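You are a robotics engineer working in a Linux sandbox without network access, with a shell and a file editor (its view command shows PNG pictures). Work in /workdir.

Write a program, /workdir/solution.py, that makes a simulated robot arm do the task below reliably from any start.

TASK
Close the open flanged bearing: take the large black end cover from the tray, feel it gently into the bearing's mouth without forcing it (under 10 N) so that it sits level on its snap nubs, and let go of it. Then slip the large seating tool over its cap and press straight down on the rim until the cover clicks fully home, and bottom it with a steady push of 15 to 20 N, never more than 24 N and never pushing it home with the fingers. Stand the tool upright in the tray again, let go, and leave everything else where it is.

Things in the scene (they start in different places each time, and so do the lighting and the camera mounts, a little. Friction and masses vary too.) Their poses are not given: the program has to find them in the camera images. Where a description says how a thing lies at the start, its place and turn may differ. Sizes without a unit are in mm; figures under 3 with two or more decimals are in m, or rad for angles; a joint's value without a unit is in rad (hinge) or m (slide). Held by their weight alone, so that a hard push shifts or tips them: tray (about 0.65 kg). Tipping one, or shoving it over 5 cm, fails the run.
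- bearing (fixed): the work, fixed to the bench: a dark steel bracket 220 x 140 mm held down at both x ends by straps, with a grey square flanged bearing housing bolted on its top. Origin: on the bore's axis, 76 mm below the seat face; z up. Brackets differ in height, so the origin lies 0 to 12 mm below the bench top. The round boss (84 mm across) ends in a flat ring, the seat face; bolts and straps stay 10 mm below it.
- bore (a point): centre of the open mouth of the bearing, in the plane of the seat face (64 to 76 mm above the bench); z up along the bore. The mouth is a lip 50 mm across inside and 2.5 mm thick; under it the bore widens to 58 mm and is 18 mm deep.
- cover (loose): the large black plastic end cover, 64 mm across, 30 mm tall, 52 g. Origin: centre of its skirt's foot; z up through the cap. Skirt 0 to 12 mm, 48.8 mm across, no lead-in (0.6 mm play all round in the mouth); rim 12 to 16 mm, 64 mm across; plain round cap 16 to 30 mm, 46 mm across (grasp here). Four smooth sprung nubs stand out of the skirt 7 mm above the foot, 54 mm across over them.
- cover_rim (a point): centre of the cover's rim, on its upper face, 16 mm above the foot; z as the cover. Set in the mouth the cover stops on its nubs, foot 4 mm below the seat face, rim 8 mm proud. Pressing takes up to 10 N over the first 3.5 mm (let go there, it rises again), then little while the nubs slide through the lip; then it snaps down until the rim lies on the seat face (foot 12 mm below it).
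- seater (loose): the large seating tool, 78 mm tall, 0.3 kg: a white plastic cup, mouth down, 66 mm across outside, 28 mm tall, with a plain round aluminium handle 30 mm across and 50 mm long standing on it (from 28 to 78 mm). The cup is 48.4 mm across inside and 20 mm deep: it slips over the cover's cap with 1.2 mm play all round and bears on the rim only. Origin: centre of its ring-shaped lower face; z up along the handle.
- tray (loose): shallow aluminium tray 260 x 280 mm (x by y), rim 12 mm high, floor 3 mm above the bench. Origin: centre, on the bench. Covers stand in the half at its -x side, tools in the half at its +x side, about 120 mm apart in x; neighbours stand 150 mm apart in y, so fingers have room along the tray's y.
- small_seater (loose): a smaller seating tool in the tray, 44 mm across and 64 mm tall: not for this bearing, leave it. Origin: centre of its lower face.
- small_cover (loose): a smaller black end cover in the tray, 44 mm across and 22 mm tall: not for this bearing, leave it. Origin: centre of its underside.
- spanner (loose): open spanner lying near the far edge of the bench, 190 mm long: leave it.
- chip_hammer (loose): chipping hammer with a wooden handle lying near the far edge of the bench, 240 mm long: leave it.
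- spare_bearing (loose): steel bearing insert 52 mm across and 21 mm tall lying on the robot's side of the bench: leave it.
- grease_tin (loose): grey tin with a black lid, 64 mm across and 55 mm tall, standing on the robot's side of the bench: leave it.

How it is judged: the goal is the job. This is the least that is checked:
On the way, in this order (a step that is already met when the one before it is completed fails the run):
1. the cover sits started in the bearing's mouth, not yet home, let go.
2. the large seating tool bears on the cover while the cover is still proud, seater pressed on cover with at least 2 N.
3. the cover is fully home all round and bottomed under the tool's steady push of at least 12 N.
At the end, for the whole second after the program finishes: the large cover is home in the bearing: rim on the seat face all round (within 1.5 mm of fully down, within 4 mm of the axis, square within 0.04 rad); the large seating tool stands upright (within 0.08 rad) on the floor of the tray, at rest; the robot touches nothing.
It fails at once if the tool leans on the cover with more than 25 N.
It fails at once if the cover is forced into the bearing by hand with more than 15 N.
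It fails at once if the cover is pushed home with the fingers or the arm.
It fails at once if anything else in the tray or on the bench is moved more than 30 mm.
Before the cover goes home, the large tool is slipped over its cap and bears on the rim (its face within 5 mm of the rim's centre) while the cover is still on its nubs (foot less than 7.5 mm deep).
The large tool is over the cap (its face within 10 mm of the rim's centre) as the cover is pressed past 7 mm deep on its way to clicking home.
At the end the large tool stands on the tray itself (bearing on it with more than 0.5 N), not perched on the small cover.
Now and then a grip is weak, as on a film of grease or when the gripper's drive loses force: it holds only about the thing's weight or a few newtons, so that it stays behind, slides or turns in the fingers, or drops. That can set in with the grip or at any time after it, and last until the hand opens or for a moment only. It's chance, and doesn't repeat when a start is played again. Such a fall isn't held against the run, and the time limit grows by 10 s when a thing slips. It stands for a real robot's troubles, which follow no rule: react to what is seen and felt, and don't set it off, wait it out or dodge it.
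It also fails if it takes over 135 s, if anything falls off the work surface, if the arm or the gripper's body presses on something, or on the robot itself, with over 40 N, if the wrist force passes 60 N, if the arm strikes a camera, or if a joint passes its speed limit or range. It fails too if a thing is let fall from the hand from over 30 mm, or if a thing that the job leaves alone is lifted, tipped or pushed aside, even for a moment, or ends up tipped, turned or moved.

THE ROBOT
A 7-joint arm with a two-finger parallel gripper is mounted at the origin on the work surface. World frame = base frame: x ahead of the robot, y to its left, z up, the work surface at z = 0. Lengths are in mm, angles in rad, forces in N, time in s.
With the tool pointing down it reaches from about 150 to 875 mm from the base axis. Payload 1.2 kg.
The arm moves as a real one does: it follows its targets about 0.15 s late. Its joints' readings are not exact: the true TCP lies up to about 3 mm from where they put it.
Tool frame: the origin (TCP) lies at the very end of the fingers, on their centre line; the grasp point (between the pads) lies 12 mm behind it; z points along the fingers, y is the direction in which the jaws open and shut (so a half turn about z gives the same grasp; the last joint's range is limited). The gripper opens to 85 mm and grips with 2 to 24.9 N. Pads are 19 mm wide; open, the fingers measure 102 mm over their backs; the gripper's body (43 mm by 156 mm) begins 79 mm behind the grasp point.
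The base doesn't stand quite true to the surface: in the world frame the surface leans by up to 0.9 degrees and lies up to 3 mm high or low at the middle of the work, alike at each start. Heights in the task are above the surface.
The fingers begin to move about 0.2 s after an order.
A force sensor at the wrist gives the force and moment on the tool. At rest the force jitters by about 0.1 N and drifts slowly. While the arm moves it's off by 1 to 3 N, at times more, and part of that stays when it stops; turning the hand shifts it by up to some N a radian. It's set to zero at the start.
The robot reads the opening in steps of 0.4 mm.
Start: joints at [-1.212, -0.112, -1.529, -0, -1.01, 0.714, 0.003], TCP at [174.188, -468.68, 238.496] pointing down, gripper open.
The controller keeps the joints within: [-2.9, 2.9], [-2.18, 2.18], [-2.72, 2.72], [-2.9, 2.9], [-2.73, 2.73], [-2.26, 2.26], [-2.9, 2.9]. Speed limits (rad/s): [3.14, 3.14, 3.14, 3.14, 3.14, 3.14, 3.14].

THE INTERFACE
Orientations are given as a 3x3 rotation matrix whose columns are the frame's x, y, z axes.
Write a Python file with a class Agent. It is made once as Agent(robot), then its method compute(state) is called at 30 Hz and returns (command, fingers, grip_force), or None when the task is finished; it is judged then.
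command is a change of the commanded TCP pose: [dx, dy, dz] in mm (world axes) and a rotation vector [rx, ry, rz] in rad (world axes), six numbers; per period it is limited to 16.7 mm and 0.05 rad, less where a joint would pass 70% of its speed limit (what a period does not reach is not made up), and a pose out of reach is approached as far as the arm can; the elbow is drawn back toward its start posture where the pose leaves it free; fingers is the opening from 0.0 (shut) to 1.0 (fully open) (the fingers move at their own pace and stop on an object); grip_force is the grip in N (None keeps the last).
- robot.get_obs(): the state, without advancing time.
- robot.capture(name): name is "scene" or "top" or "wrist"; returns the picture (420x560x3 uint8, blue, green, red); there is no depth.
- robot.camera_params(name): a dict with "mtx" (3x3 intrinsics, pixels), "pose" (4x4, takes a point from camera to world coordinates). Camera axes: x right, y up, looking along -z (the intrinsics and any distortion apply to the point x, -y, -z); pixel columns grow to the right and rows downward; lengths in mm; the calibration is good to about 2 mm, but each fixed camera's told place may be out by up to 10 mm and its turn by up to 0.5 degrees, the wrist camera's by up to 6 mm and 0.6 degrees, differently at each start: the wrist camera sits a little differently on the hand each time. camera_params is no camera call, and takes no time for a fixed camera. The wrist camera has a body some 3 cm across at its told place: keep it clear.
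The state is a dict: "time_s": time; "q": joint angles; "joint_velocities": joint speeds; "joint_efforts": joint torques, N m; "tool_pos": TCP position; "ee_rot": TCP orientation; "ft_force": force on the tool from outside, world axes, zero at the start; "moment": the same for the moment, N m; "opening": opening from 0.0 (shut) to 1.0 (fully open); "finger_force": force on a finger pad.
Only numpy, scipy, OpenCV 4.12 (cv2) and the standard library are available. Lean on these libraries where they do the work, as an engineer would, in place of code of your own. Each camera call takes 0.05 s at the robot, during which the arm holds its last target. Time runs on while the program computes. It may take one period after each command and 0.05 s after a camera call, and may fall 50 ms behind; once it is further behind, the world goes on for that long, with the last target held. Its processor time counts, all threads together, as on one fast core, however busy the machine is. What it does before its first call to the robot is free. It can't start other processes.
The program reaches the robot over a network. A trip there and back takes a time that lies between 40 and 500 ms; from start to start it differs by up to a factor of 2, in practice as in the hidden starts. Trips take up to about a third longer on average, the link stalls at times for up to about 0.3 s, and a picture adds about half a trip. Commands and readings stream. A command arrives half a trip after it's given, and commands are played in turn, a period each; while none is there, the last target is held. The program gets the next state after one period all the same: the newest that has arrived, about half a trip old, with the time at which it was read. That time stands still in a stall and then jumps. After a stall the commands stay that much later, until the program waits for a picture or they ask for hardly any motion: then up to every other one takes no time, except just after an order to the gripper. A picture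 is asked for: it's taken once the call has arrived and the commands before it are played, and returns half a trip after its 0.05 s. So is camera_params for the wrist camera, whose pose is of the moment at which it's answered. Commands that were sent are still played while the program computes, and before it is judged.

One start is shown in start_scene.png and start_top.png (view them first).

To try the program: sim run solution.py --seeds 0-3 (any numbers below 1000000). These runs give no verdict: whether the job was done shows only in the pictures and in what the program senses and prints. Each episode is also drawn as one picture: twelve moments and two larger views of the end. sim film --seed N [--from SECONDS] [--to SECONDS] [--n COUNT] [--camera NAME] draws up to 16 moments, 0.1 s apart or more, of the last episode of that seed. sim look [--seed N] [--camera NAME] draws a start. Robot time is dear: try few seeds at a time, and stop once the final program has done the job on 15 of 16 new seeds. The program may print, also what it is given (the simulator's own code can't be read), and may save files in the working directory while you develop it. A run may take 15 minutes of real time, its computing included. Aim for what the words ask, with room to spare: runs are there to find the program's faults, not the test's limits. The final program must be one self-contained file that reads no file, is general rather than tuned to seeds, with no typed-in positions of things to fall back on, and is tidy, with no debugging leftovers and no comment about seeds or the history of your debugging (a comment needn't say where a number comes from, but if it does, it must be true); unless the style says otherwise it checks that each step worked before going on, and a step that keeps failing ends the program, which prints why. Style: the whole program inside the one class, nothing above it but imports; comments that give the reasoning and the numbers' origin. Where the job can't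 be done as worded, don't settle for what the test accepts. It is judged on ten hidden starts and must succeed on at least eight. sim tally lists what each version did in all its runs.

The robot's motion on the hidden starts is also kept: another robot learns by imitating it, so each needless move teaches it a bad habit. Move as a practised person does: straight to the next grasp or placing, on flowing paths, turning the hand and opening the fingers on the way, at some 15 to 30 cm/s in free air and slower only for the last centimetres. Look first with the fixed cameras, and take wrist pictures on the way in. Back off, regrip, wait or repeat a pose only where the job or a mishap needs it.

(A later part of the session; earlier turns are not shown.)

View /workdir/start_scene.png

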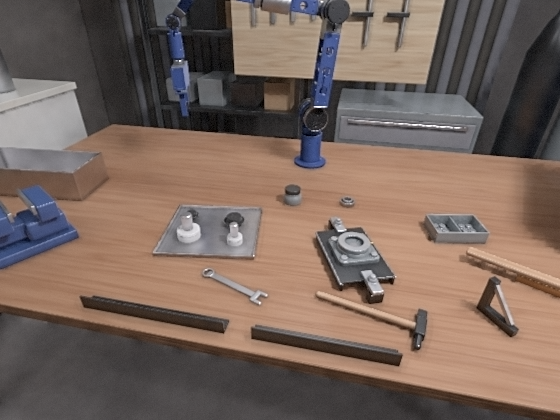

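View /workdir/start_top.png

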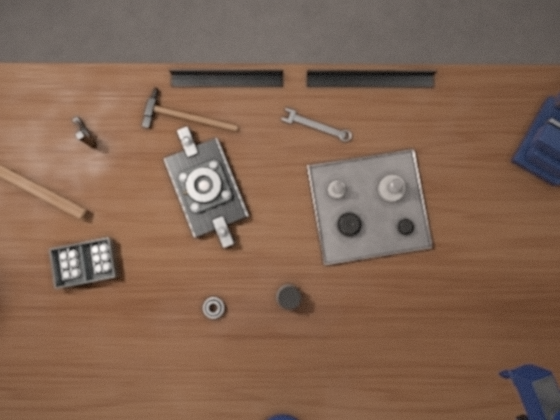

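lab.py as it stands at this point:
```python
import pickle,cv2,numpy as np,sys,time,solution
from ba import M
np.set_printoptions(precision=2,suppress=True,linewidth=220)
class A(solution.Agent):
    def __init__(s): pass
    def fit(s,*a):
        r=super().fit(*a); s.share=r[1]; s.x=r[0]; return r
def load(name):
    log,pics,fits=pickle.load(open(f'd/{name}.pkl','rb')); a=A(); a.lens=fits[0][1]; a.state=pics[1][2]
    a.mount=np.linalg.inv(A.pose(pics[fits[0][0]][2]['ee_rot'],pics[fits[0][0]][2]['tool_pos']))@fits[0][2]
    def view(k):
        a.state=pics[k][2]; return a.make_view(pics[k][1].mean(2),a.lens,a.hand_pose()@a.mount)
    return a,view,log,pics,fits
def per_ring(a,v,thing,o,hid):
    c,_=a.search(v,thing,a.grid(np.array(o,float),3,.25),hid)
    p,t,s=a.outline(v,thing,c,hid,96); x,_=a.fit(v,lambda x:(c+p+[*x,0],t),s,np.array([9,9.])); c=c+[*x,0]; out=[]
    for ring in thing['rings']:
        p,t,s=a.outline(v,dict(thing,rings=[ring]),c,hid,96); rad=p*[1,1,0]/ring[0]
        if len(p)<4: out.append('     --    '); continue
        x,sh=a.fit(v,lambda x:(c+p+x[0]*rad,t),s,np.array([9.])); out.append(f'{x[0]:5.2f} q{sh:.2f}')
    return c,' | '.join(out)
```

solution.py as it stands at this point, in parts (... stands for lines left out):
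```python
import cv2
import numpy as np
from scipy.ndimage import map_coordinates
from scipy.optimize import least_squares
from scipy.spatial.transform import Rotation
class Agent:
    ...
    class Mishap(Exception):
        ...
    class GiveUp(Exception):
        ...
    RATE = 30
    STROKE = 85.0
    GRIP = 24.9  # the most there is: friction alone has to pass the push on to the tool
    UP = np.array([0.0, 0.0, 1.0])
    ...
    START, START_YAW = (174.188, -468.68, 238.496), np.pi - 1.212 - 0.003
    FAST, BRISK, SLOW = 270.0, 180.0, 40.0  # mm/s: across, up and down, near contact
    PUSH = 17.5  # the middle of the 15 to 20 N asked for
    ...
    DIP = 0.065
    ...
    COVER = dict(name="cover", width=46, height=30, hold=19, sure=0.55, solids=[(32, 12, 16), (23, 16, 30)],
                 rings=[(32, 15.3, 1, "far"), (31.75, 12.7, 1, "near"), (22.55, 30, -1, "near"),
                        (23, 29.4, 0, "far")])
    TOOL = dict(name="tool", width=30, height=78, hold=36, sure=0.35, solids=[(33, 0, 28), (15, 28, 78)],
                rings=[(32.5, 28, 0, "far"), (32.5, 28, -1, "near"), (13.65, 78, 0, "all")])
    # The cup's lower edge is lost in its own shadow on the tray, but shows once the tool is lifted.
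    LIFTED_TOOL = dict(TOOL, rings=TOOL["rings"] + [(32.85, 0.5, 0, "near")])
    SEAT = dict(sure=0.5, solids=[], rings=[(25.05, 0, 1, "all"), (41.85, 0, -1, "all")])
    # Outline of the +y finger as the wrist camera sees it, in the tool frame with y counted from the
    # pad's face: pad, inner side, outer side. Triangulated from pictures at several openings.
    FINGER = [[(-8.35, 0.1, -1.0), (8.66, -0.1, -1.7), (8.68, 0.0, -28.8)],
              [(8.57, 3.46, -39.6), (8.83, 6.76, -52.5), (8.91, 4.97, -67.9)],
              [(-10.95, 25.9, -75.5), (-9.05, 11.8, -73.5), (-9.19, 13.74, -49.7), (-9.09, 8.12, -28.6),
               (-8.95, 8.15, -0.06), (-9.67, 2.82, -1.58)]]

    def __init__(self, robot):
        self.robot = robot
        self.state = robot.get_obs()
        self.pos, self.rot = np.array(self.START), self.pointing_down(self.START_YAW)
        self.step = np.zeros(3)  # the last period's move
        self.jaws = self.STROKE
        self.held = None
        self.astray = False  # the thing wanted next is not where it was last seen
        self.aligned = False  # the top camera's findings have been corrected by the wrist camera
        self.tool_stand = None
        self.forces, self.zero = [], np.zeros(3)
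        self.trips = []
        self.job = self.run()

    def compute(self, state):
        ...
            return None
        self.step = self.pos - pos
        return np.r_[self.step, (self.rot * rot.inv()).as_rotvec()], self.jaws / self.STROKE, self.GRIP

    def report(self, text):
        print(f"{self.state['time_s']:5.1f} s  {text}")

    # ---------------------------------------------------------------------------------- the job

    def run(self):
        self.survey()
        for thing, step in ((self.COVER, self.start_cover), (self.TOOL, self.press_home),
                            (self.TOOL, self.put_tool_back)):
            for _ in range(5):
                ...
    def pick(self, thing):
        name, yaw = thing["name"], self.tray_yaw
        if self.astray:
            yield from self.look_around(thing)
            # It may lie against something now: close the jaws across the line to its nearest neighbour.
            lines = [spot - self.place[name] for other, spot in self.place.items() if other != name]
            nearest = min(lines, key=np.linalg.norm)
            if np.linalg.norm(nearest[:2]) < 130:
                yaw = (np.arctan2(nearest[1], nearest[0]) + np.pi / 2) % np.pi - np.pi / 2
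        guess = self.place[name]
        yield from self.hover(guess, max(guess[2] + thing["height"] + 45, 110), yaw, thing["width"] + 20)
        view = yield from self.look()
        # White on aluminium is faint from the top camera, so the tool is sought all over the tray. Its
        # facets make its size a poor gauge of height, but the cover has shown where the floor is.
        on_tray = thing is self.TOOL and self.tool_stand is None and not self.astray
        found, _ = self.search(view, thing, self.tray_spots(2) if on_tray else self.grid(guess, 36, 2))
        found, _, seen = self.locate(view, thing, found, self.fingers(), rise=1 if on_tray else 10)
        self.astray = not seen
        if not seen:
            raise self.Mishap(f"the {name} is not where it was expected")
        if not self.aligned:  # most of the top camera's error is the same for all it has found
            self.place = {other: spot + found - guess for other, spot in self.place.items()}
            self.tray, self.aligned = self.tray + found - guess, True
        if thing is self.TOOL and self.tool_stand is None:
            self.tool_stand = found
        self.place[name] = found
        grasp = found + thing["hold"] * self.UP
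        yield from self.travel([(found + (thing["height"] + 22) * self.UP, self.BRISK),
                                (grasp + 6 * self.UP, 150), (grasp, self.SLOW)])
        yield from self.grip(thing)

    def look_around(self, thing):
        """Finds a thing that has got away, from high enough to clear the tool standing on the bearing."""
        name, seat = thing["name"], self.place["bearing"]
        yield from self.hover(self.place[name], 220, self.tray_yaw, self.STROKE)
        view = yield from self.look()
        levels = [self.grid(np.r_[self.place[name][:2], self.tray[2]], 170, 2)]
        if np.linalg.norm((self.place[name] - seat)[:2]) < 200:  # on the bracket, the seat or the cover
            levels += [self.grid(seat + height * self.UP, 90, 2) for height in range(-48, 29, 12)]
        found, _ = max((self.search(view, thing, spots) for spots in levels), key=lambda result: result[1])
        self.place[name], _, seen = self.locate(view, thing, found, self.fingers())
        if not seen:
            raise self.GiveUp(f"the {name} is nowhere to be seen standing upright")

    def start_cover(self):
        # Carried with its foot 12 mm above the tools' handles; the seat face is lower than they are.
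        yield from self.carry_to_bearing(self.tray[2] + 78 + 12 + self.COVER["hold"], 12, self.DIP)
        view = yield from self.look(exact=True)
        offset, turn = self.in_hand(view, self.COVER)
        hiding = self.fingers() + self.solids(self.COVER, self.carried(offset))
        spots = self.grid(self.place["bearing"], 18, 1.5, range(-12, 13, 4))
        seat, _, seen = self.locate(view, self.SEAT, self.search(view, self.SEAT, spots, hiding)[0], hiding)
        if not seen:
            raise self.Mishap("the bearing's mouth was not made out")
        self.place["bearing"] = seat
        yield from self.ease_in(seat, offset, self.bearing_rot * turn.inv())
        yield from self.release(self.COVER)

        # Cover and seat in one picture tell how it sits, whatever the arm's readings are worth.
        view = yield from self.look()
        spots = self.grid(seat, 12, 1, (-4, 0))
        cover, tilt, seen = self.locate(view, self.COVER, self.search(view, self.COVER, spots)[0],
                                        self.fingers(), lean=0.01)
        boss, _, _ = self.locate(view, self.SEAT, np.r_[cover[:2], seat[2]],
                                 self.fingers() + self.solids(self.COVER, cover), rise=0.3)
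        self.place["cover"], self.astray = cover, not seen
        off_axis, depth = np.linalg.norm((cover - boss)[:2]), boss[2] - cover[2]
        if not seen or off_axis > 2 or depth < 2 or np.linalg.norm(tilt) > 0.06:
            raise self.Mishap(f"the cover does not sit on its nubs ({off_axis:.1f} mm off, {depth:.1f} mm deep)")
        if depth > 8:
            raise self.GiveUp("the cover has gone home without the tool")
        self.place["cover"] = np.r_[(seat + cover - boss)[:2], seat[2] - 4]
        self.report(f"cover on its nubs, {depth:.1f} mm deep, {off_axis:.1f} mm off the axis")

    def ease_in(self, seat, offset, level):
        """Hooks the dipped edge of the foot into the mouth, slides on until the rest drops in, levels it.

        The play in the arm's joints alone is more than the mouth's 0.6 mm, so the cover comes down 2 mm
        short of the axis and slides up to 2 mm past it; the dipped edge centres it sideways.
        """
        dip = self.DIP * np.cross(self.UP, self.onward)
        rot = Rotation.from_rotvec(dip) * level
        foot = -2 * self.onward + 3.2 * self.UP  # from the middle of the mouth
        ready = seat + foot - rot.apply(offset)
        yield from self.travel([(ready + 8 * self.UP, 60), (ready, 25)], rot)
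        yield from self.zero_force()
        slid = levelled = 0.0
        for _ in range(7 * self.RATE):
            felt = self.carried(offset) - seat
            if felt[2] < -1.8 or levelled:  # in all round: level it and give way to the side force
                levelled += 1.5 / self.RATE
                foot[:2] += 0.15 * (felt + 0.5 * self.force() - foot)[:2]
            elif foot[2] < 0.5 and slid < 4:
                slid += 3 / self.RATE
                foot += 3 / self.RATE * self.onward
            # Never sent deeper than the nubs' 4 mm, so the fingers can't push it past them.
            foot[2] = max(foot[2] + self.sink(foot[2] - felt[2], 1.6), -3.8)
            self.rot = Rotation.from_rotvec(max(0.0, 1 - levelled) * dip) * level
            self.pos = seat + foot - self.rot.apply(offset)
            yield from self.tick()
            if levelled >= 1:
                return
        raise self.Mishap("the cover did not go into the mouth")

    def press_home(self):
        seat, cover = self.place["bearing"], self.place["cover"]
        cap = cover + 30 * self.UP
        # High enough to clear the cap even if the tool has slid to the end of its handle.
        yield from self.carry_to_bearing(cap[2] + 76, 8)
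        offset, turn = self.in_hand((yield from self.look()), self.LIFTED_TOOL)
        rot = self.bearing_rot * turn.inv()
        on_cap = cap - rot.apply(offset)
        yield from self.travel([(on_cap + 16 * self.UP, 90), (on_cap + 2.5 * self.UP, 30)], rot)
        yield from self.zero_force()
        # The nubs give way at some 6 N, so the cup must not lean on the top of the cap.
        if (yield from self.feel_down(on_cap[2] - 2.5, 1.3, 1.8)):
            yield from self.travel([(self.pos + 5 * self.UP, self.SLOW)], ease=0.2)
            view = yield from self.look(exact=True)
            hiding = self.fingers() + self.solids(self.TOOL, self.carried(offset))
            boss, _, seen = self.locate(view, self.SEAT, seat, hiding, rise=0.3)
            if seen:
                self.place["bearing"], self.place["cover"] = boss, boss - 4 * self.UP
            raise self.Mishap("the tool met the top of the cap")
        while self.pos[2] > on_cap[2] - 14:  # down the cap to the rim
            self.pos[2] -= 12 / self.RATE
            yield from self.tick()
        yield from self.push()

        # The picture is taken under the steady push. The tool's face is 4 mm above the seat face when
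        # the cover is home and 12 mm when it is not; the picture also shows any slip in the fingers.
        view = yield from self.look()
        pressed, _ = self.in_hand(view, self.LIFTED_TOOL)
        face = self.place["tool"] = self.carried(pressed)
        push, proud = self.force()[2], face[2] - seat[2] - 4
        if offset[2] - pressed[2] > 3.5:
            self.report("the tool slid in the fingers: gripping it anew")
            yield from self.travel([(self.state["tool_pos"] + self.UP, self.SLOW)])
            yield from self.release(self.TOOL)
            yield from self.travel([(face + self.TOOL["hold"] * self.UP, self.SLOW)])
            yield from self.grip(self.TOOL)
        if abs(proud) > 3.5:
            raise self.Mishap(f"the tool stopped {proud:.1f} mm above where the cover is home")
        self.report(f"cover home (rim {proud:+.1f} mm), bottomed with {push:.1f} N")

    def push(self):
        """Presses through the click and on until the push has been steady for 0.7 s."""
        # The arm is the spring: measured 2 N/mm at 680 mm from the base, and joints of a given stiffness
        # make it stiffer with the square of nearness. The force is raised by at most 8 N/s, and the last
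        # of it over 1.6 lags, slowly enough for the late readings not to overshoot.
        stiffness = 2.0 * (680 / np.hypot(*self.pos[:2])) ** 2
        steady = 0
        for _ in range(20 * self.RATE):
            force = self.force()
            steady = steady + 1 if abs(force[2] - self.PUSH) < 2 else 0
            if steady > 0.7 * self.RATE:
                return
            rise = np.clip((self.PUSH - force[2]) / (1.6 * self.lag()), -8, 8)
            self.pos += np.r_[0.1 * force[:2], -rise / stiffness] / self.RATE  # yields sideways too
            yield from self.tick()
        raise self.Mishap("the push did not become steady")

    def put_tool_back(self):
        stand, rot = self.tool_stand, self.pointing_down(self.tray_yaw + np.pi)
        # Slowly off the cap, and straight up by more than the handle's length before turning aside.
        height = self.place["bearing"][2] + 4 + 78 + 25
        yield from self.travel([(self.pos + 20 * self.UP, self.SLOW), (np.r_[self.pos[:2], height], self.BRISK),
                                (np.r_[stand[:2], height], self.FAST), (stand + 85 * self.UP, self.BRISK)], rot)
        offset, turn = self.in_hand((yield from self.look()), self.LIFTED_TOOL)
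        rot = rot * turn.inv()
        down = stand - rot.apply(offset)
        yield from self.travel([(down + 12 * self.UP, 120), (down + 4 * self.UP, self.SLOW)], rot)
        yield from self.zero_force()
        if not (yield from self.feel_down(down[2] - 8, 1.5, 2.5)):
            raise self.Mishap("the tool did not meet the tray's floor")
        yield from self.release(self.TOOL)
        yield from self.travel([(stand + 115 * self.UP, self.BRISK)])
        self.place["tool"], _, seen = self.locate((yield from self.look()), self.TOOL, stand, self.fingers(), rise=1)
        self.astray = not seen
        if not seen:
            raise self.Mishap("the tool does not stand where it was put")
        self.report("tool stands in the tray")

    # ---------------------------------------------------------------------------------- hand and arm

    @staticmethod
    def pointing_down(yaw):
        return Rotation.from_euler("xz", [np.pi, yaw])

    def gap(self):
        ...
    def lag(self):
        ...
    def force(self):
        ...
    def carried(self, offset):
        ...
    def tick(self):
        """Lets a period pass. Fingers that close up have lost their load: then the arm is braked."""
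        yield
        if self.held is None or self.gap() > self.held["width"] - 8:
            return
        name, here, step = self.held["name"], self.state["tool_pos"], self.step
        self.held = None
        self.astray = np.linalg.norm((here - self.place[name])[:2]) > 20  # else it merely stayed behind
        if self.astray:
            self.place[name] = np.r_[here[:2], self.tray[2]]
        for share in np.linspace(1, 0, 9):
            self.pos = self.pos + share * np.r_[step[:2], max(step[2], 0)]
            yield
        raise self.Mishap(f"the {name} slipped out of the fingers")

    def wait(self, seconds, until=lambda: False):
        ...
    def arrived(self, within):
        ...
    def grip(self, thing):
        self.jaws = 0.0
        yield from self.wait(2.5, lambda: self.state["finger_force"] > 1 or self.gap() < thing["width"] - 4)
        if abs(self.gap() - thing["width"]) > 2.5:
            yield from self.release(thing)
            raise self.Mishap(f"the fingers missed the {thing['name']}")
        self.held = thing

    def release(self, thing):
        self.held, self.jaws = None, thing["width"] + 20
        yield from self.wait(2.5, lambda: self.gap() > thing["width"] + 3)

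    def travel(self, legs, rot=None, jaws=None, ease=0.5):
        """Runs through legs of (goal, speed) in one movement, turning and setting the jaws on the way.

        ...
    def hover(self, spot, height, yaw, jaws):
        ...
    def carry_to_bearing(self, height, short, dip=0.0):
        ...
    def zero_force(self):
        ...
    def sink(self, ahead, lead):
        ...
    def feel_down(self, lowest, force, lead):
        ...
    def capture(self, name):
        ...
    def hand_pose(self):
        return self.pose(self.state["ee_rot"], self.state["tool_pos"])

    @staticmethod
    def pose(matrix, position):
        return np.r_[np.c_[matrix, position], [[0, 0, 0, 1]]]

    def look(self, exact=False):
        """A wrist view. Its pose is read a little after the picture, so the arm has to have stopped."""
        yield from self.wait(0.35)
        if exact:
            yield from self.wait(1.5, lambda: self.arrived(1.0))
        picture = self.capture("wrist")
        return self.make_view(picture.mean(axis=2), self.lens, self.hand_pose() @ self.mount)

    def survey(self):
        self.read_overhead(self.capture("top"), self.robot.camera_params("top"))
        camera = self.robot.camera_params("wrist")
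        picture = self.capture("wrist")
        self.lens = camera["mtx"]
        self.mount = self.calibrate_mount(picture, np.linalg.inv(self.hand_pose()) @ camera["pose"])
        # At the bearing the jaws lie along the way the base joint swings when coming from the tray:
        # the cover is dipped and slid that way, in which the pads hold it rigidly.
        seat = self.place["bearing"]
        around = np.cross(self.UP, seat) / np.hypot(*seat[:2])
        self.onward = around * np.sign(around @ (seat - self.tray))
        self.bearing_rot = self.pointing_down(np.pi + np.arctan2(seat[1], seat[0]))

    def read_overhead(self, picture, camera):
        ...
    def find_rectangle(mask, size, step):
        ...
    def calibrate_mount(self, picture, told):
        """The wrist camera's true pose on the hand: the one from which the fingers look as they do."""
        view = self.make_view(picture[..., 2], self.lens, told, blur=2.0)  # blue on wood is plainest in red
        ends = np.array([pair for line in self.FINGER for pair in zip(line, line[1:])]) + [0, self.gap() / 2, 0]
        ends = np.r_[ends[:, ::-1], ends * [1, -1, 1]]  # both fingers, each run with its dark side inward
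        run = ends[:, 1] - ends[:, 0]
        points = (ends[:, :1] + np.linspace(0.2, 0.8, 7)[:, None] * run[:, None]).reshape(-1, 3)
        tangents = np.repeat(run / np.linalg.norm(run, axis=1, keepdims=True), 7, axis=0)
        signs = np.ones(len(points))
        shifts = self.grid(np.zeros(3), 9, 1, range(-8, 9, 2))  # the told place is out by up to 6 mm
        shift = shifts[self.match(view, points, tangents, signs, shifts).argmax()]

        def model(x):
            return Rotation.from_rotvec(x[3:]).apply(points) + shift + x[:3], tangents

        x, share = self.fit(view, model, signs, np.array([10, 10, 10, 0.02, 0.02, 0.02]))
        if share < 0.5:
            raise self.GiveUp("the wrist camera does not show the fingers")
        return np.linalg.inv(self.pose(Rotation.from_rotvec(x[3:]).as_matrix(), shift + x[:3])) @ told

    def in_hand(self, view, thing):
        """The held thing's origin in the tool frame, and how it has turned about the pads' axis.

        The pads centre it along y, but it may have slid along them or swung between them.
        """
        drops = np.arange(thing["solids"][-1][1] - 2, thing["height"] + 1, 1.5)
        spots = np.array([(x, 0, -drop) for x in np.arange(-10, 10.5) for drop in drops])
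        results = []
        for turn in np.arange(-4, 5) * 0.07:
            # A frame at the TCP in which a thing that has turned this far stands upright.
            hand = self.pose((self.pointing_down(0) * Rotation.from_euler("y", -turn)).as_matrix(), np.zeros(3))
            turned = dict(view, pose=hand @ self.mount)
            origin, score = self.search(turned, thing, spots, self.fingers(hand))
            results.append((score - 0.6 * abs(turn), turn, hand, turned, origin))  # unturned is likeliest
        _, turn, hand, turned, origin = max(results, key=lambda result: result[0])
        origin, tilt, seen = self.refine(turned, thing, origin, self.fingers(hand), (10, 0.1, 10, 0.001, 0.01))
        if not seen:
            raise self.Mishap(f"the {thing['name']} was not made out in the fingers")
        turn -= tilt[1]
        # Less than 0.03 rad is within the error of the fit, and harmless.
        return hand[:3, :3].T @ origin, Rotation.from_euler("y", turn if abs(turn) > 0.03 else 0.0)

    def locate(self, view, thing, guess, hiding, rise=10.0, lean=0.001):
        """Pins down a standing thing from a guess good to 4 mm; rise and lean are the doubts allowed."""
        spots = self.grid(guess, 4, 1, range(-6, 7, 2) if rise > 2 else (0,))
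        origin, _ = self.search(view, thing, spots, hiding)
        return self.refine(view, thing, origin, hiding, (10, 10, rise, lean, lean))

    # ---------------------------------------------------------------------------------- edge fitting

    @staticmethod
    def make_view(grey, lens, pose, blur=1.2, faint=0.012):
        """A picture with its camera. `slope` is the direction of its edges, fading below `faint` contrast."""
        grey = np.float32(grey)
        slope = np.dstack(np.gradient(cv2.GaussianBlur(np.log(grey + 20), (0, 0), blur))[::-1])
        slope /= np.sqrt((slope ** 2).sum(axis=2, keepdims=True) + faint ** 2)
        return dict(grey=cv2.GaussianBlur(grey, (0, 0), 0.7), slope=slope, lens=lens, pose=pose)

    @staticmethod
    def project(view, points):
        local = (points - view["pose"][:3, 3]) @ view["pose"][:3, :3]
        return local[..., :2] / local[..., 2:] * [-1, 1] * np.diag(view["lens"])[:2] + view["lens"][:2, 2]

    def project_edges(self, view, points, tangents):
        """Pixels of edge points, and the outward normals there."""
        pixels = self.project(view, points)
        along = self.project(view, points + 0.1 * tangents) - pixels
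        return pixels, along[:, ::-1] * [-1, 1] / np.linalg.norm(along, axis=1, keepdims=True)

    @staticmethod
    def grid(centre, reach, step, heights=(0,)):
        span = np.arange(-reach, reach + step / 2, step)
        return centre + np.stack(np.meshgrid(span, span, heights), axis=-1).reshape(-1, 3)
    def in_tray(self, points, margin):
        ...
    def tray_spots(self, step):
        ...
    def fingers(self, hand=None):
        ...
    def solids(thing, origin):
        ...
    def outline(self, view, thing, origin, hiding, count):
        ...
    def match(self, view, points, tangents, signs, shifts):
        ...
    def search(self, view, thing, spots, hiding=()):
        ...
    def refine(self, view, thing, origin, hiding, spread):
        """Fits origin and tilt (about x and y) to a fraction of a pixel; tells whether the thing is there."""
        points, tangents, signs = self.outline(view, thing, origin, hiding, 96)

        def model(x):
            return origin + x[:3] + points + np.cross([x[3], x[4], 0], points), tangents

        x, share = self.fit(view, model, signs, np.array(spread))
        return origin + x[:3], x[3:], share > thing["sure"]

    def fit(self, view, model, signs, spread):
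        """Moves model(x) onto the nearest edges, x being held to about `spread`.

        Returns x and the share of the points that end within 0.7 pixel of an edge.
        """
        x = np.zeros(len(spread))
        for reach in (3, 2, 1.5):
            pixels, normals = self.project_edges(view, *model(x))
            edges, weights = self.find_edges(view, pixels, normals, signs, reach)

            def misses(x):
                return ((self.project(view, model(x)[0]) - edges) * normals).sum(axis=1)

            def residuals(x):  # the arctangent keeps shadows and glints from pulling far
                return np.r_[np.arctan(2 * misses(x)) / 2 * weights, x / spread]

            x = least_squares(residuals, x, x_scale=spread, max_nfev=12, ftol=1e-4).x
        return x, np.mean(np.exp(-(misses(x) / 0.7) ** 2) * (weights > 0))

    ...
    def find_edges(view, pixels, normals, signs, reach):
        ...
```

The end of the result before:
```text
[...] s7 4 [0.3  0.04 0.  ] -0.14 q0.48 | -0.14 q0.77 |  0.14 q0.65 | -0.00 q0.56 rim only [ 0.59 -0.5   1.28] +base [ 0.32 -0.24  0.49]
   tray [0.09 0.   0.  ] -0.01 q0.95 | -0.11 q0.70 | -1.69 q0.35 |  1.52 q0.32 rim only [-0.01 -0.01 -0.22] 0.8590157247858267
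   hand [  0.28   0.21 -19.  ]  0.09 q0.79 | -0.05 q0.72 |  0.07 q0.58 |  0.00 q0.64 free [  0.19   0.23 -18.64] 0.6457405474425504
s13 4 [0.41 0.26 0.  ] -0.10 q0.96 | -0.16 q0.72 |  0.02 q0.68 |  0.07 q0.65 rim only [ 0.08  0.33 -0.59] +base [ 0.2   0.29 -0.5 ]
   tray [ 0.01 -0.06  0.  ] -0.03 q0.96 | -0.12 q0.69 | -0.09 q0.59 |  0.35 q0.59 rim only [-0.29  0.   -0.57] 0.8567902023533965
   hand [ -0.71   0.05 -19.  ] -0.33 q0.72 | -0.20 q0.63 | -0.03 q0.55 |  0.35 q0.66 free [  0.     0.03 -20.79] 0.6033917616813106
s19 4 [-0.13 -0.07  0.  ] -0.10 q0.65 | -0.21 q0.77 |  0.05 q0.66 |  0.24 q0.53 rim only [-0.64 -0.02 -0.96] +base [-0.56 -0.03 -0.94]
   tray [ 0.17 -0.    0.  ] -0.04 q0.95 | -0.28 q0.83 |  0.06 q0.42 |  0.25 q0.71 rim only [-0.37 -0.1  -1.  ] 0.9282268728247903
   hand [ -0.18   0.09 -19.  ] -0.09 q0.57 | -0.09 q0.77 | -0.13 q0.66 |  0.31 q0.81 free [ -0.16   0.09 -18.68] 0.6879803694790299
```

```bash
cd /workdir; cat > r3.py <<'E'
from lab import *
from scipy.optimize import least_squares
FL=np.diag([1.,-1,-1,1])
runs={'second':([6,7,8],35.9),'s0':([10,11,12],36.0),'s7':([6,7,8],37.55),'s13':([9,10,11],38.4),'s19':([6,9,10],36.9)}
base=[(32.3,28,0,'far'),(32.55,28,-1,'near'),(32.95,.5,0,'near'),(15.55,32,1,'near'),(14.45,32,-1,'near'),(15.4,72,1,'near'),(14.6,72,-1,'near')]
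TL=dict(A.TOOL,rings=base); D=[]
for n,(ks,z) in runs.items():
    a,view,log,pics,fits=load(n)
    for k in ks:
        v=dict(view(k),pose=FL@a.mount); hid=a.fingers(FL)
        c,s=per_ring(a,v,TL,[0,0,-z],hid); out=''
        for rings,sp in((base,(10,.1,10,.001,.01)),(base,(10,.1,10,.001,.002)),(base+[(13.65,78,0,'all')],(10,.1,10,.001,.01))):
            T=dict(TL,rings=rings)
            o,_=a.search(v,T,np.array([(x,0,-d) for x in np.arange(-8,8,.5) for d in np.arange(26,70,1.)]),hid)
            r=a.refine(v,T,o,hid,sp); out+=f' || {(r[0]-c)[[0,2]]} {r[1][1]*1000:.0f} {a.share:.2f}'
        print(n,k,c,s,out)
print('standing')
for n,k,o in (('second',5,[689.4,147.4,-1]),('s0',9,[551.5,-136.5,1.3]),('s7',5,[621.2,143.7,0]),('s13',5,[590,270,0]),('s13',8,[590,270,0]),('s19',5,[529.8,172.7,0]),('s13',5,[530,289,0])):
    a,view,log,pics,fits=load(n); v=view(k); out=''
    for rings in (A.TOOL['rings'],base[:2]+base[3:],base[:2]+base[3:]+[(13.65,78,0,'all')]):
        T=dict(TL,rings=rings); sc=a.search(v,T,a.grid(np.array(o,float),6,2),a.fingers())[1]; r=a.locate(v,T,np.array(o,float),a.fingers()); out+=f' || {sc:.2f} {r[0]-o} {a.share:.2f}'
    print(n,k,out)
E
python3 r3.py
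```

```text
second 6 [  1.3   -0.04 -35.9 ] -0.03 q0.45 | -0.06 q0.54 |  0.58 q0.57 | -0.10 q0.78 | -0.06 q0.71 |  0.13 q0.56 |  0.03 q0.57  || [ 0.18 -0.05] -3 0.58 || [ 0.24 -0.47] -0 0.57 || [ 0.53 -1.16] 0 0.51
second 7 [  1.51   0.03 -35.9 ]  0.36 q0.57 | -0.08 q0.60 | -0.03 q0.59 | -0.04 q0.84 |  0.03 q0.75 |  0.24 q0.40 |  0.00 q0.46  || [-0.01  0.48] -5 0.60 || [ 0.2  -0.46] -0 0.59 || [ 0.22 -0.18] -4 0.52
second 8 [  1.35   0.03 -35.9 ]  0.24 q0.32 | -0.24 q0.45 |  0.13 q0.51 | -0.09 q0.77 | -0.03 q0.69 |  0.23 q0.51 |  0.09 q0.54  || [ 0.46 -0.83] -1 0.57 || [ 0.5  -1.07] -0 0.57 || [ 0.27 -0.08] -5 0.53
s0 10 [ -0.36  -0.26 -36.  ]  0.05 q0.62 |  0.24 q0.72 | -0.03 q0.43 | -0.44 q0.34 | -0.26 q0.59 | -0.02 q0.71 |  0.01 q0.79  || [-0.45  1.34] -3 0.54 || [-0.42  0.89] -0 0.54 || [-0.44  1.34] -4 0.50
s0 11 [ -0.37  -0.25 -36.  ]  0.06 q0.48 |  0.11 q0.64 |  0.38 q0.55 |  0.54 q0.34 | -0.31 q0.62 | -0.02 q0.68 |  0.02 q0.77  || [-0.53  2.5 ] -9 0.52 || [-0.33  0.82] -1 0.51 || [-0.31  1.23] -5 0.51
s0 12 [ -0.3   -0.25 -36.  ]  0.96 q0.48 |  0.04 q0.67 |  0.01 q0.38 | -0.30 q0.49 | -0.21 q0.65 |  0.05 q0.70 |  0.05 q0.79  || [-0.3   1.83] -9 0.57 || [0.02 0.14] -1 0.54 || [-0.06  0.97] -6 0.54
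s7 6 [  1.99  -0.1  -37.55]  0.77 q0.41 |  0.48 q0.74 |  0.69 q0.57 | -0.22 q0.73 | -0.17 q0.66 |  0.14 q0.67 |  0.03 q0.69  || [-1.02  3.85] -12 0.60 || [-1.    2.45] -1 0.55 || [ 0.92 -2.26] 3 0.43
s7 7 [  2.15  -0.11 -37.55] -0.05 q0.36 |  0.59 q0.73 |  0.80 q0.53 | -0.11 q0.67 | -0.09 q0.64 |  0.08 q0.55 |  0.03 q0.63  || [-1.44  4.39] -9 0.57 || [-1.45  3.61] -1 0.57 || [-0.78  1.72] -0 0.51
s7 8 [  2.02   0.06 -37.55] -0.39 q0.38 |  0.54 q0.59 |  0.51 q0.64 | -0.18 q0.92 | -0.10 q0.91 |  0.15 q0.68 |  0.10 q0.67  || [-0.84  3.29] -12 0.68 || [-0.76  1.59] -2 0.60 || [ 1.07 -2.6 ] 2 0.53
s13 9 [  0.89  -0.03 -38.4 ]  0.14 q0.55 |  0.13 q0.67 |  0.15 q0.65 | -0.19 q0.60 | -0.10 q0.83 |  0.05 q0.56 |  0.02 q0.69  || [-0.35  1.48] -6 0.65 || [-0.23  0.6 ] -1 0.64 || [-0.11  0.4 ] -2 0.58
s13 10 [  0.96  -0.07 -38.4 ] -0.02 q0.63 |  0.02 q0.65 |  0.25 q0.55 | -0.22 q0.62 | -0.13 q0.70 |  0.05 q0.54 |  0.05 q0.68  || [-0.03  0.23] -1 0.59 || [-0.05  0.12] -0 0.59 || [-0.02  0.2 ] -1 0.54
s13 11 [  0.94   0.12 -38.4 ]  0.22 q0.84 | -0.18 q0.24 |  0.21 q0.60 | -0.13 q0.63 |  0.01 q0.75 |  0.08 q0.56 |  0.01 q0.62  || [-0.18  0.98] -5 0.59 || [-0.15  0.36] -1 0.58 || [0.07 0.26] -4 0.52
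s19 6 [ -0.74  -0.02 -36.9 ]  0.02 q0.44 |  0.05 q0.76 |  0.11 q0.66 | -0.31 q0.57 | -0.22 q0.75 |  0.08 q0.67 |  0.06 q0.78  || [-0.08  1.92] -13 0.67 || [0.03 0.08] -1 0.60 || [0.14 0.76] -8 0.58
s19 9 [ -0.54  -0.07 -36.9 ] -0.13 q0.39 |  0.20 q0.69 | -0.18 q0.52 | -0.15 q0.55 | -0.10 q0.76 |  0.08 q0.64 |  0.06 q0.76  || [-0.36  2.2 ] -11 0.64 || [0.04 0.04] -1 0.60 || [-0.05  0.99] -7 0.57
s19 10 [ -0.51   0.16 -36.9 ]  0.12 q0.54 |  0.05 q0.63 | -0.09 q0.63 | -0.10 q0.82 | -0.02 q0.84 |  0.26 q0.45 |  0.26 q0.54  || [0.13 0.5 ] -8 0.65 || [ 0.32 -0.71] -1 0.63 || [0.22 0.09] -6 0.61
standing
second 5  || 0.74 [ 0.13 -0.02  0.27] 0.59 || 0.55 [-0.02  0.14  0.13] 0.64 || 0.59 [-0.09  0.06  0.01] 0.59
s0 9  || 0.74 [0.21 0.2  0.6 ] 0.60 || 0.60 [0.33 0.11 0.28] 0.64 || 0.61 [0.45 0.13 0.94] 0.61
s7 5  || 0.81 [0.29 0.04 0.88] 0.60 || 0.44 [-2.01  0.05 -3.06] 0.57 || 0.47 [-2.86  0.08 -6.09] 0.57
s13 5  || 0.64 [ 0.16 -0.45  0.08] 0.61 || 0.54 [-0.62 -0.11 -1.25] 0.60 || 0.56 [-0.44 -0.28 -0.88] 0.57
s13 8  || 0.68 [-0.15  0.16  0.24] 0.59 || 0.43 [-0.86  0.52 -0.67] 0.59 || 0.49 [-0.65  0.42 -0.32] 0.56
s19 5  || 0.74 [ 0.44  0.14 -2.19] 0.58 || 0.71 [0.2  0.08 0.48] 0.62 || 0.67 [0.2  0.13 0.72] 0.60
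s13 5  || 0.47 [0.53 0.13 0.27] 0.38 || 0.18 [-3.07  1.92  4.  ] 0.17 || 0.21 [-1.21  3.79 -1.82] 0.31
```

```bash
cd /workdir; cat > r4.py <<'E'
from lab import *
for n,k2,k3,k4 in (('second',4,6,7),('s0',8,10,11),('s7',4,6,7),('s13',4,9,10),('s19',4,6,9)):
    a,view,log,pics,fits=load(n)
    S=[f for f in fits if len(f[3]['rings'])==2]
    s1=[f for f in S if f[0]==k2-1][0][6][0]; s2=[f for f in S if f[0]==k2][0][6][0]
    rad=s1*[1,1,0]/np.hypot(*s1[:2]); on=np.cross([0,0,1],rad)*np.sign(s1[1]); B=np.array([rad,on]); out=f'{n} release {B@(s2-s1)}'
    for k in (k3,k4):
        v=view(k); hid=a.fingers()+a.solids(a.TOOL,a.carried(np.array([0,0,36.])))
        s3,_,_=a.locate(v,a.SEAT,s1,hid+a.solids(a.COVER,s1-[0,0,4]),rise=.05); out+=f' | boss {B@(s3-s1)} {a.share:.2f}'
        if k==k3:
            c3,_,_=a.locate(v,dict(a.COVER,rings=a.COVER['rings'][:2]),s1-[0,0,4],hid,rise=.05); out+=f' rim {B@(c3-s1)} {a.share:.2f}'
        else: out+=f' tcp {B@(a.state["tool_pos"]-s1)}'
    print(out)
E
python3 r4.py
```

```text
second release [-0.33 -0.81] | boss [0.21 1.14] 0.93 rim [0.28 1.47] 0.85 | boss [-0.19 -0.15] 0.89 tcp [ 1.45 -0.53]
s0 release [-0.09  0.15] | boss [ 0.26 -2.91] 0.87 rim [ 0.57 -2.8 ] 0.74 | boss [-0.06 -0.11] 0.67 tcp [-0.32  0.22]
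s7 release [-0.34 -0.94] | boss [-0.13  0.59] 0.67 rim [-0.06  0.73] 0.83 | boss [-0.19 -0.37] 0.67 tcp [ 1.78 -0.37]
s13 release [-0.3  -0.97] | boss [-0.47 -0.01] 0.92 rim [-0.34 -0.41] 0.85 | boss [-0.2  -0.39] 0.86 tcp [ 1.36 -0.71]
s19 release [-0.39 -1.19] | boss [-0.08 -0.7 ] 0.89 rim [-0.43 -0.37] 0.73 | boss [-0.18 -0.89] 0.81 tcp [-1.14 -1.03]
```

```bash
cd /workdir; python3 - <<'E'
s=open('solution.py').read()
def R(a,b):
    global s
    assert s.count(a)==1,(s.count(a),a); s=s.replace(a,b)
def B(start,end,new):
    global s
    a=s.index(start); b=s.index(end,a); s=s[:a]+new+s[b:]
B("    # sure: ","    # Outline of the +y",'''    # close:  further edges that show well only in the fingers: the cap's foot and top; the cup's lower
    #         edge and both sides of the handle's two dark lines.
    # sure:   the least quality of fit (see fit) for the thing to count as seen.
    COVER = dict(name="cover", width=46, height=30, hold=19, sure=0.45, solids=[(32, 12, 16), (23, 16, 30)],
                 rings=[(32, 15.3, 1, "far"), (31.65, 12.7, 1, "near")],
                 close=[(23, 16, 1, "near"), (22.7, 30, -1, "near")])
    TOOL = dict(name="tool", width=30, height=78, hold=36, sure=0.42, solids=[(33, 0, 28), (15, 28, 78)],
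                rings=[(32.45, 28, 0, "far"), (32.55, 28, -1, "near"), (13.65, 78, 0, "all")],
                close=[(33, 0.5, 0, "near"), (15.4, 32, 1, "near"), (14.4, 32, -1, "near"),
                       (15.5, 72, 1, "near"), (14.6, 72, -1, "near")])
    SEAT = dict(sure=0.4, solids=[], rings=[(25.05, 0, 1, "all"), (41.85, 0, -1, "all")])
''')
R("        self.held = None\n        self.astray = False","        self.held, self.hang = None, 0.0  # what is in the fingers, and how far below them its origin is\n        self.astray = False")
R('''        found, _ = self.search(view, thing, self.tray_spots(2) if on_tray else self.grid(guess, 36, 2))
        found, _, seen = self.locate(view, thing, found, self.fingers(), rise=1 if on_tray else 10)
        self.astray = not seen
        if not seen:
''','''        spots = self.tray_spots(2) if on_tray else self.grid(guess, 36, 2)
        found, quality = self.find(view, thing, spots, rise=0.6 if on_tray else 10)
        self.astray = quality < thing["sure"]
        if self.astray:
''')
R('''        if thing is self.TOOL and self.tool_stand is None:
            self.tool_stand = found
        self.place''','''        self.place''')
R('''(grasp, self.SLOW)])
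        yield from self.grip(thing)
''','''(grasp, self.SLOW)])
        yield from self.grip(thing)
        if thing is self.TOOL and self.tool_stand is None:
            self.tool_stand = found
''')
B("            levels += [","            raise self.GiveUp(f\"the {name} is nowhere",'''            levels += [self.grid(seat + height * self.UP, 64, 2) for height in range(-48, 29, 12)]
        self.place[name], quality = max((self.find(view, thing, spots) for spots in levels),
                                        key=lambda result: result[1])
        if quality < thing["sure"]:
''')
B("        seat, _, seen = self.locate(view, self.SEAT, self.search","    def ease_in",'''        seat, _, quality = self.locate(view, self.SEAT, self.search(view, self.SEAT, spots, hiding)[0], hiding)
        if quality < self.SEAT["sure"]:
            raise self.Mishap("the bearing's mouth was not made out")
        self.place["bearing"] = seat
        yield from self.ease_in(seat, offset, self.bearing_rot * turn.inv())
        yield from self.release(self.COVER, 76)  # wide enough to show the rim on both sides

        # Cover and seat in one picture tell how it sits, whatever the arm's readings are worth.
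        view = yield from self.look()
        boss, _, _ = self.locate(view, self.SEAT, seat, self.fingers() + self.solids(self.COVER, seat), rise=0.1)
        cover, quality = self.find(view, self.COVER, self.grid(boss - 3 * self.UP, 10, 1), lean=0.01)
        self.place["cover"], self.astray = cover, quality < self.COVER["sure"]
        off_axis, depth = np.linalg.norm((cover - boss)[:2]), boss[2] - cover[2]
        if self.astray or off_axis > 2 or depth < 2:
            raise self.Mishap(f"the cover does not sit on its nubs ({off_axis:.1f} mm off, {depth:.1f} mm deep)")
        if depth > 8:
            raise self.GiveUp("the cover has gone home without the tool")
        # The joints' play lay on opposite sides in the two pictures, so their mean is the best aim.
        self.place["bearing"] = (seat + boss) / 2
        self.place["cover"] = self.place["bearing"] - 4 * self.UP
        self.report(f"cover on its nubs, {depth:.1f} mm deep, {off_axis:.1f} mm off the axis")

''')
R('''so the cover comes down 2 mm
        short of the axis and slides up to 2 mm past it; the dipped edge centres it sideways.''','''so the cover comes down 2.2 mm
        short of the axis and is slid up to 1.5 mm past it; the dipped edge centres it sideways.''')
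R("foot = -2 * self.onward + 3.2 * self.UP","foot = -2.2 * self.onward + 3 * self.UP")
R('''        yield from self.travel([(ready + 8 * self.UP, 60), (ready, 25)], rot)
        yield from self.zero_force()
        slid = levelled = 0.0
''','''        hanging = self.state["ft_force"][2]
        yield from self.travel([(ready + 8 * self.UP, 60), (ready, 25)], rot)
        yield from self.zero_force()
        self.zero[2] = min(self.zero[2], hanging + 0.7)  # more than drift: it is touching already
        levelled = 0.0
''')
B("            elif foot[2] < 0.5","            self.rot = Rotation.from_rotvec(max",'''            elif foot[2] < 0.8:
                room = 1.5 - foot @ self.onward
                foot += min(self.creep(self.onward, foot - felt, 1.7, 1.5), room) * self.onward
            # Never sent deeper than the nubs' 4 mm, so the fingers can't push it past them.
            foot[2] = max(foot[2] - self.creep(-self.UP, foot - felt, 1.8, 3.5), -3.8)
''')
R("self.in_hand((yield from self.look()), self.LIFTED_TOOL)\n        rot = self.bearing","self.in_hand(self.wrist_view(), self.TOOL)\n        rot = self.bearing")
R("self.in_hand((yield from self.look()), self.LIFTED_TOOL)","self.in_hand(self.wrist_view(), self.TOOL)")
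R('''        view = yield from self.look()
        pressed, _ = self.in_hand(view, self.LIFTED_TOOL)''','''        pressed, _ = self.in_hand(self.wrist_view(), self.TOOL)''')
R('''            boss, _, seen = self.locate(view, self.SEAT, seat, hiding, rise=0.3)
            if seen:''','''            boss, _, quality = self.locate(view, self.SEAT, seat, hiding, rise=0.1)
            if quality > self.SEAT["sure"]:''')
R("if abs(proud) > 3.5:","if abs(proud) > 4:")
B("        # The arm is the spring","        steady = 0",'''        # The arm is the spring: measured at 2 N/mm at 680 mm from the base and about 3 N/mm at 490 mm.
        # The force is raised by at most 8 N/s, and the last of it over 1.6 lags, slowly enough for the
        # late readings to cause little overshoot.
        stiffness = 2.0 * (680 / np.hypot(*self.pos[:2])) ** 1.4
''')
R("steady > 0.7 * self.RATE","steady > self.RATE"); R("steady for 0.7 s","steady for a second")
R('''        self.place["tool"], _, seen = self.locate((yield from self.look()), self.TOOL, stand, self.fingers(), rise=1)
        self.astray = not seen
        if not seen:''','''        self.place["tool"], quality = self.find((yield from self.look()), self.TOOL, self.grid(stand, 10, 2), rise=1)
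        self.astray = quality < self.TOOL["sure"]
        if self.astray:''')
R("        self.held = thing\n","        self.held, self.hang = thing, thing[\"hold\"]\n")
R('''    def release(self, thing):
        self.held, self.jaws = None, thing["width"] + 20''','''    def release(self, thing, jaws=None):
        self.held, self.jaws = None, jaws or thing["width"] + 20''')
B("    def sink(","    # -------------------------------------------------------------------------------",'''    def creep(self, direction, ahead, lead, force):
        """This period's advance when feeling along `direction`, the target being `ahead` of the reading.

        The target stays within `lead` of the last reading, and less as the resistance grows: level with
        it at `force`. That bounds the force of an unforeseen contact however late the readings come.
        """
        allowed = lead * np.clip(1.2 * (1 + self.force() @ direction / force), -1, 1)
        pace = lead / self.lag() / self.RATE
        return np.clip(allowed - ahead @ direction, -pace, pace)

    def feel_down(self, lowest, lead):
        """Sinks until something is met (True) or the TCP is below `lowest` (False)."""
        heights = []
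        while self.state["tool_pos"][2] > lowest:
            heights.append(self.state["tool_pos"][2])
            stuck = len(heights) > 2 * self.RATE and heights[-2 * self.RATE] - heights[-1] < 0.3
            if stuck or self.force()[2] > 1.4:  # the sensor wanders by up to 0.7 N at this pace
                return True
            self.pos[2] -= self.creep(-self.UP, self.pos - self.state["tool_pos"], lead, 3.5)
            yield from self.tick()
        return False

''')
R("on_cap[2] - 2.5, 1.3, 1.8","on_cap[2] - 2.5, 1.8"); R("down[2] - 8, 1.5, 2.5","down[2] - 8, 2.5")
B("    def look(self","    def survey",'''    def wrist_view(self):
        picture = self.capture("wrist")
        return self.make_view(picture.mean(axis=2), self.lens, self.hand_pose() @ self.mount)

    def look(self, exact=False):
        """A wrist view of things outside the hand. Its pose is read a little late, so the arm must stop."""
        yield from self.wait(0.35)
        if exact:
            yield from self.wait(1.5, lambda: self.arrived(1.0))
        return self.wrist_view()

''')
R('''        x, share = self.fit(view, model, signs, np.array([10, 10, 10, 0.02, 0.02, 0.02]))
        if share < 0.5:''','''        x, quality = self.fit(view, model, signs, np.array([10, 10, 10, 0.02, 0.02, 0.02]))
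        if quality < 0.5:''')
B("    def in_hand(","    # ---------------------------------------------------------------------------------- edge",'''    def in_hand(self, view, thing):
        """The held thing's origin in the tool frame, and how it has turned about the pads' axis.

        The pads centre it along y, but it may have slid along them or swung between them. A picture gives
        its height to only 2 mm, so it is taken to hang as it did unless a slip fits clearly better.
        """
        thing = dict(thing, rings=thing["rings"] + thing["close"])

        def match(turn, hangs):  # in a frame at the TCP in which a thing that has turned this far is upright
            hand = self.pose((self.pointing_down(0) * Rotation.from_euler("y", -turn)).as_matrix(), np.zeros(3))
            turned = dict(view, pose=hand @ self.mount)
            spots = np.array([(x, 0, -hang) for x in np.arange(-12, 12.1, 0.75) for hang in hangs])
            origin, score = self.search(turned, thing, spots, self.fingers(hand))
            return score, turn, hand, turned, origin

        def settle(matched, rise, lean):
            _, turn, hand, turned, origin = matched
            origin, tilt, quality = self.refine(turned, thing, origin, self.fingers(hand), (10, 0.1, rise, 0.001, lean))
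            return quality, turn - tilt[1], hand[:3, :3].T @ origin

        best = settle(match(0.0, [self.hang]), 0.4, 0.005)
        hangs = np.arange(thing["solids"][-1][1] - 2, thing["height"] + 1, 1.0)
        slips = sorted((match(turn, hangs) for turn in np.arange(-5, 6) * 0.05), key=lambda matched: -matched[0])
        slipped = max((settle(matched, 10, 0.02) for matched in slips[:3]), key=lambda result: result[0])
        quality, turn, origin = slipped if slipped[0] > best[0] + 0.12 else best
        if quality < 0.3:
            raise self.Mishap(f"the {thing['name']} was not made out in the fingers")
        self.hang = origin[2]
        # Less than 0.03 rad is within the error of the fit, and harmless.
        return origin, Rotation.from_euler("y", turn if abs(turn) > 0.03 else 0.0)

    def find(self, view, thing, spots, **doubts):
        """The origin and quality of the best fit among the three likeliest places in `spots`."""
        scores = self.match(view, *self.outline(view, thing, spots.mean(axis=0), (), 32), spots)
        fits = []
        while len(fits) < 3 and scores.max() > -1:
            guess = spots[scores.argmax()]
            fits.append(self.locate(view, thing, guess, self.fingers(), **doubts))
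            scores[np.linalg.norm(spots - guess, axis=1) < 30] = -1
        origin, _, quality = max(fits, key=lambda result: result[2])
        return origin, quality

    def locate(self, view, thing, guess, hiding, rise=10.0, lean=0.001):
        """Pins down a standing thing from a guess good to 4 mm; rise and lean are the doubts allowed."""
        origin, _ = self.search(view, thing, self.grid(guess, 4, 1), hiding)
        return self.refine(view, thing, origin, hiding, (10, 10, rise, lean, lean))

''')
R("; tells whether the thing is there.","; also returns the fit's quality.")
R('''        x, share = self.fit(view, model, signs, np.array(spread))
        return origin + x[:3], x[3:], share > thing["sure"]''','''        x, quality = self.fit(view, model, signs, np.array(spread))
        return origin + x[:3], x[3:], quality''')
R("Returns x and the share of the points that end within 0.7 pixel of an edge.","Returns x and a quality: the share of the points that end on an edge, to about 0.7 pixel.")
R("for reach in (3, 2, 1.5):","for reach in (3, 2.5, 2, 1.5):")
open('solution.py','w').write(s)
E
cat > r5.py <<'E'
from lab import *
from scipy.spatial.transform import Rotation as Ro
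class A2(A):
    def refine(s,*a):
        r=super().refine(*a); s.qs.append(round(float(r[2]),2)); return r
import lab; lab.A=A2
runs={'second':([6,7,8],35.9,[4],5),'s0':([10,11,12],36.0,[4,8],9),'s7':([6,7,8],37.55,[4],5),'s13':([9,10,11],38.4,[4],5),'s19':([6,9,10],36.9,[4],5)}
for n,(ks,z,kr,kt) in runs.items():
    a,view,log,pics,fits=load(n); a.qs=[]
    print(n)
    o=fits[0][6][0]; t=time.process_time(); r=a.find(view(2),a.COVER,a.grid(o*[1,1,0]+[5,5,4],36,2)); print('  cover',r[0]-o,a.qs,round(time.process_time()-t,2)); a.qs=[]
    a.read_overhead(pics[0][1],pics[0][3]); a.tray[2]=0
    r=a.find(view(kt),a.TOOL,a.tray_spots(2),rise=.6); print('  tool',r[0],a.qs); a.qs=[]
    for k in kr:
        seat=[f for f in fits if f[0]==k-1][-1][6][0]; v=view(k)
        boss,_,_=a.locate(v,a.SEAT,seat,a.fingers()+a.solids(a.COVER,seat),rise=.1)
        for dz in (3,0,7):
            c,q=a.find(v,a.COVER,a.grid(boss-dz*a.UP,10,1),lean=.01); print('  set',c-boss,a.qs,end=''); a.qs=[]
        print()
    for k,th in [(3,a.COVER)]+[(k,a.TOOL) for k in ks]:
        v=view(k); a.hang=th['hold']; t=time.process_time(); o,turn=a.in_hand(v,th); print('  hand',th['name'],o,z,round(turn.as_rotvec()[1],3),a.qs,round(time.process_time()-t,2),end=' '); a.qs=[]
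        if k in (3,ks[0]):
          for ang,dz in ((.06,0),(-.12,0),(0,4),(0,-7 if th is a.TOOL else 6)):
            m=a.mount.copy(); a.mount=a.pose(Ro.from_euler('y',ang).as_matrix(),[0,0,dz])@m; a.hang=th['hold']
            try: o2,turn=a.in_hand(v,th); print('|',ang,dz,round(turn.as_rotvec()[1],2),(o2-Ro.from_euler('y',ang).apply(o)-[0,0,dz])[[0,2]],end='')
            except Exception as e: print('|',e,end='')
            a.mount=m; a.qs=[]
        print()
E
OMP_NUM_THREADS=1 python3 r5.py
```

```text
second
  cover [ 0.27 -0.08  0.39] [0.83, 0.15, 0.17] 0.25
  tool [689.72 147.34  -0.21] [0.6, 0.29, 0.32]
  set [ 0.45 -0.67 -3.4 ] [0.83, 0.69]  set [ 0.47 -0.67 -3.38] [0.7]  set [ 0.43 -0.66 -3.4 ] [0.7]
  hand cover [ 1.53 -0.01 18.95] 35.9 0.0 [0.66, 0.49, 0.68, 0.51] 0.25 | 0.06 0 0.0 [-1.38  0.37]| -0.12 0 -0.15 [-0.31  2.29]| 0 4 -0.04 [-0.03  2.94]| 0 6 -0.04 [-0.03  2.93]
  hand tool [ 1.27 -0.06 36.01] 35.9 0.0 [0.51, 0.51, 0.35, 0.5] 0.56 | 0.06 0 0.05 [0.37 1.26]| -0.12 0 -0.12 [0.17 1.11]| 0 4 0.0 [-1.17 -3.66]| 0 -7 0.0 [0.32 1.27]
  hand tool [ 1.58 -0.01 36.04] 35.9 0.0 [0.51, 0.51, 0.36, 0.4] 0.56 
  hand tool [ 1.43 -0.03 36.03] 35.9 0.0 [0.53, 0.53, 0.53, 0.43] 0.57 
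s0
  cover [ 0.01 -0.1  -0.26] [0.87, 0.13, 0.2] 0.29
  tool [ 551.15 -136.6     0.36] [0.57, 0.36, 0.32]
  set [ 0.02  0.37 -2.63] [0.63, 0.86]  set [ 2.4   0.62 -1.85] [0.34]  set [ 2.11 -1.56 -7.03] [0.28]
  set [ 0.18  0.33 -3.5 ] [0.66, 0.79]  set [ 6.35  0.13 -0.76] [0.34]  set [ 3.73 -1.46 -6.01] [0.32]
  hand cover [ 0.06 -0.04 18.97] 36.0 0.0 [0.53, 0.58, 0.61, 0.41] 0.2 | 0.06 0 0.0 [-1.34  0.1 ]| -0.12 0 -0.1 [ 0.42 -0.49]| 0 4 0.05 [-0.29 -4.26]| 0 6 0.05 [-0.34 -4.43]
  hand tool [-0.59  0.02 35.51] 36.0 0.0 [0.48, 0.5, 0.43, 0.49] 0.43 | 0.06 0 0.06 [-0.22 -0.69]| -0.12 0 -0.11 [-0.04 -0.99]| 0 4 0.0 [-0.99 -3.21]| 0 -7 0.0 [-0.15 -0.8 ]
  hand tool [-0.51  0.   35.41] 36.0 0.0 [0.48, 0.51, 0.49, 0.46] 0.4 
  hand tool [-0.4   0.04 35.51] 36.0 0.0 [0.54, 0.55, 0.48, 0.47] 0.41 
s7
  cover [0.11 0.01 0.02] [0.86, 0.11, 0.15] 0.17
  tool [621.19 143.67   0.23] [0.62, 0.26, 0.26]
  set [ 0.45 -0.51 -2.81] [0.65, 0.64]  set [ 0.03  0.06 -4.47] [0.69]  set [ 0.43 -0.5  -2.83] [0.65]
  hand cover [ 0.25 -0.03 19.  ] 37.55 0.0 [0.62, 0.51, 0.38, 0.62] 0.24 | 0.06 0 0.0 [0.54 3.68]| -0.12 0 -0.14 [0.01 2.74]| 0 4 0.0 [0.03 0.06]| 0 6 0.0 [0.34 3.54]
  hand tool [ 1.24 -0.02 35.84] 37.55 0.0 [0.54, 0.56, 0.47, 0.4] 0.39 | 0.06 0 0.07 [-0.32 -1.7 ]| -0.12 0 -0.11 [-0.04 -1.7 ]| 0 4 0.0 [-0.87 -3.38]| 0 -7 0.0 [-0.26 -1.54]
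  hand tool [ 1.31 -0.06 35.9 ] 37.55 0.0 [0.53, 0.54, 0.45, 0.39] 0.42 
  hand tool [ 1.38 -0.01 35.96] 37.55 0.0 [0.61, 0.61, 0.48, 0.59] 0.41 
s13
  cover [-0.15 -0.02 -0.31] [0.86, 0.2, 0.18] 0.15
  tool [590.15 269.55   0.06] [0.61, 0.37, 0.21]
  set [ 0.23  0.29 -4.44] [0.82, 0.84]  set [ 2.07 -0.99 -0.17] [0.48]  set [ 0.21  0.29 -4.45] [0.85]
  hand cover [-0.59  0.04 19.16] 38.4 0.0 [0.58, 0.6, 0.41, 0.61] 0.21 | 0.06 0 0.08 [0.69 0.59]| -0.12 0 -0.11 [0.44 0.85]| 0 4 0.0 [0.75 0.68]| 0 6 0.0 [0.48 0.96]
  hand tool [ 0.3   0.   36.34] 38.4 0.0 [0.55, 0.6, 0.6, 0.55] 0.38 | 0.06 0 0.06 [0.7  2.27]| -0.12 0 -0.12 [0.23 1.95]| 0 4 0.0 [0.44 1.81]| 0 -7 0.0 [0.45 1.8 ]
  hand tool [ 0.44  0.02 36.44] 38.4 0.0 [0.5, 0.55, 0.4, 0.35] 0.4 
  hand tool [ 0.26  0.04 36.42] 38.4 0.0 [0.48, 0.53, 0.45, 0.39] 0.38 
s19
  cover [-0.22 -0.08 -0.73] [0.92, 0.25, 0.18] 0.14
  tool [529.75 172.71   0.08] [0.61, 0.31, 0.23]
  set [-0.55 -0.12 -4.74] [0.78, 0.79]  set [ 3.24 -0.16  2.8 ] [0.44]  set [-0.56 -0.12 -4.76] [0.78]
  hand cover [-0.14 -0.04 19.02] 36.9 0.0 [0.69, 0.71, 0.72, 0.64] 0.19 | 0.06 0 0.08 [0.55 0.01]| -0.12 0 -0.1 [ 0.34 -0.08]| 0 4 0.0 [0.64 0.1 ]| 0 6 0.0 [0.63 0.05]
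  hand tool [-0.77 -0.02 36.14] 36.9 0.0 [0.6, 0.6, 0.57, 0.59] 0.36 | 0.06 0 0.07 [0.08 0.08]| -0.12 0 -0.11 [ 0.1  -0.02]| 0 4 0.0 [-0.94 -3.52]| 0 -7 0.0 [0.09 0.08]
  hand tool [-0.77 -0.   35.99] 36.9 0.0 [0.58, 0.58, 0.38, 0.58] 0.35 
  hand tool [-0.51 -0.02 36.43] 36.9 0.0 [0.61, 0.61, 0.41, 0.41] 0.33
```

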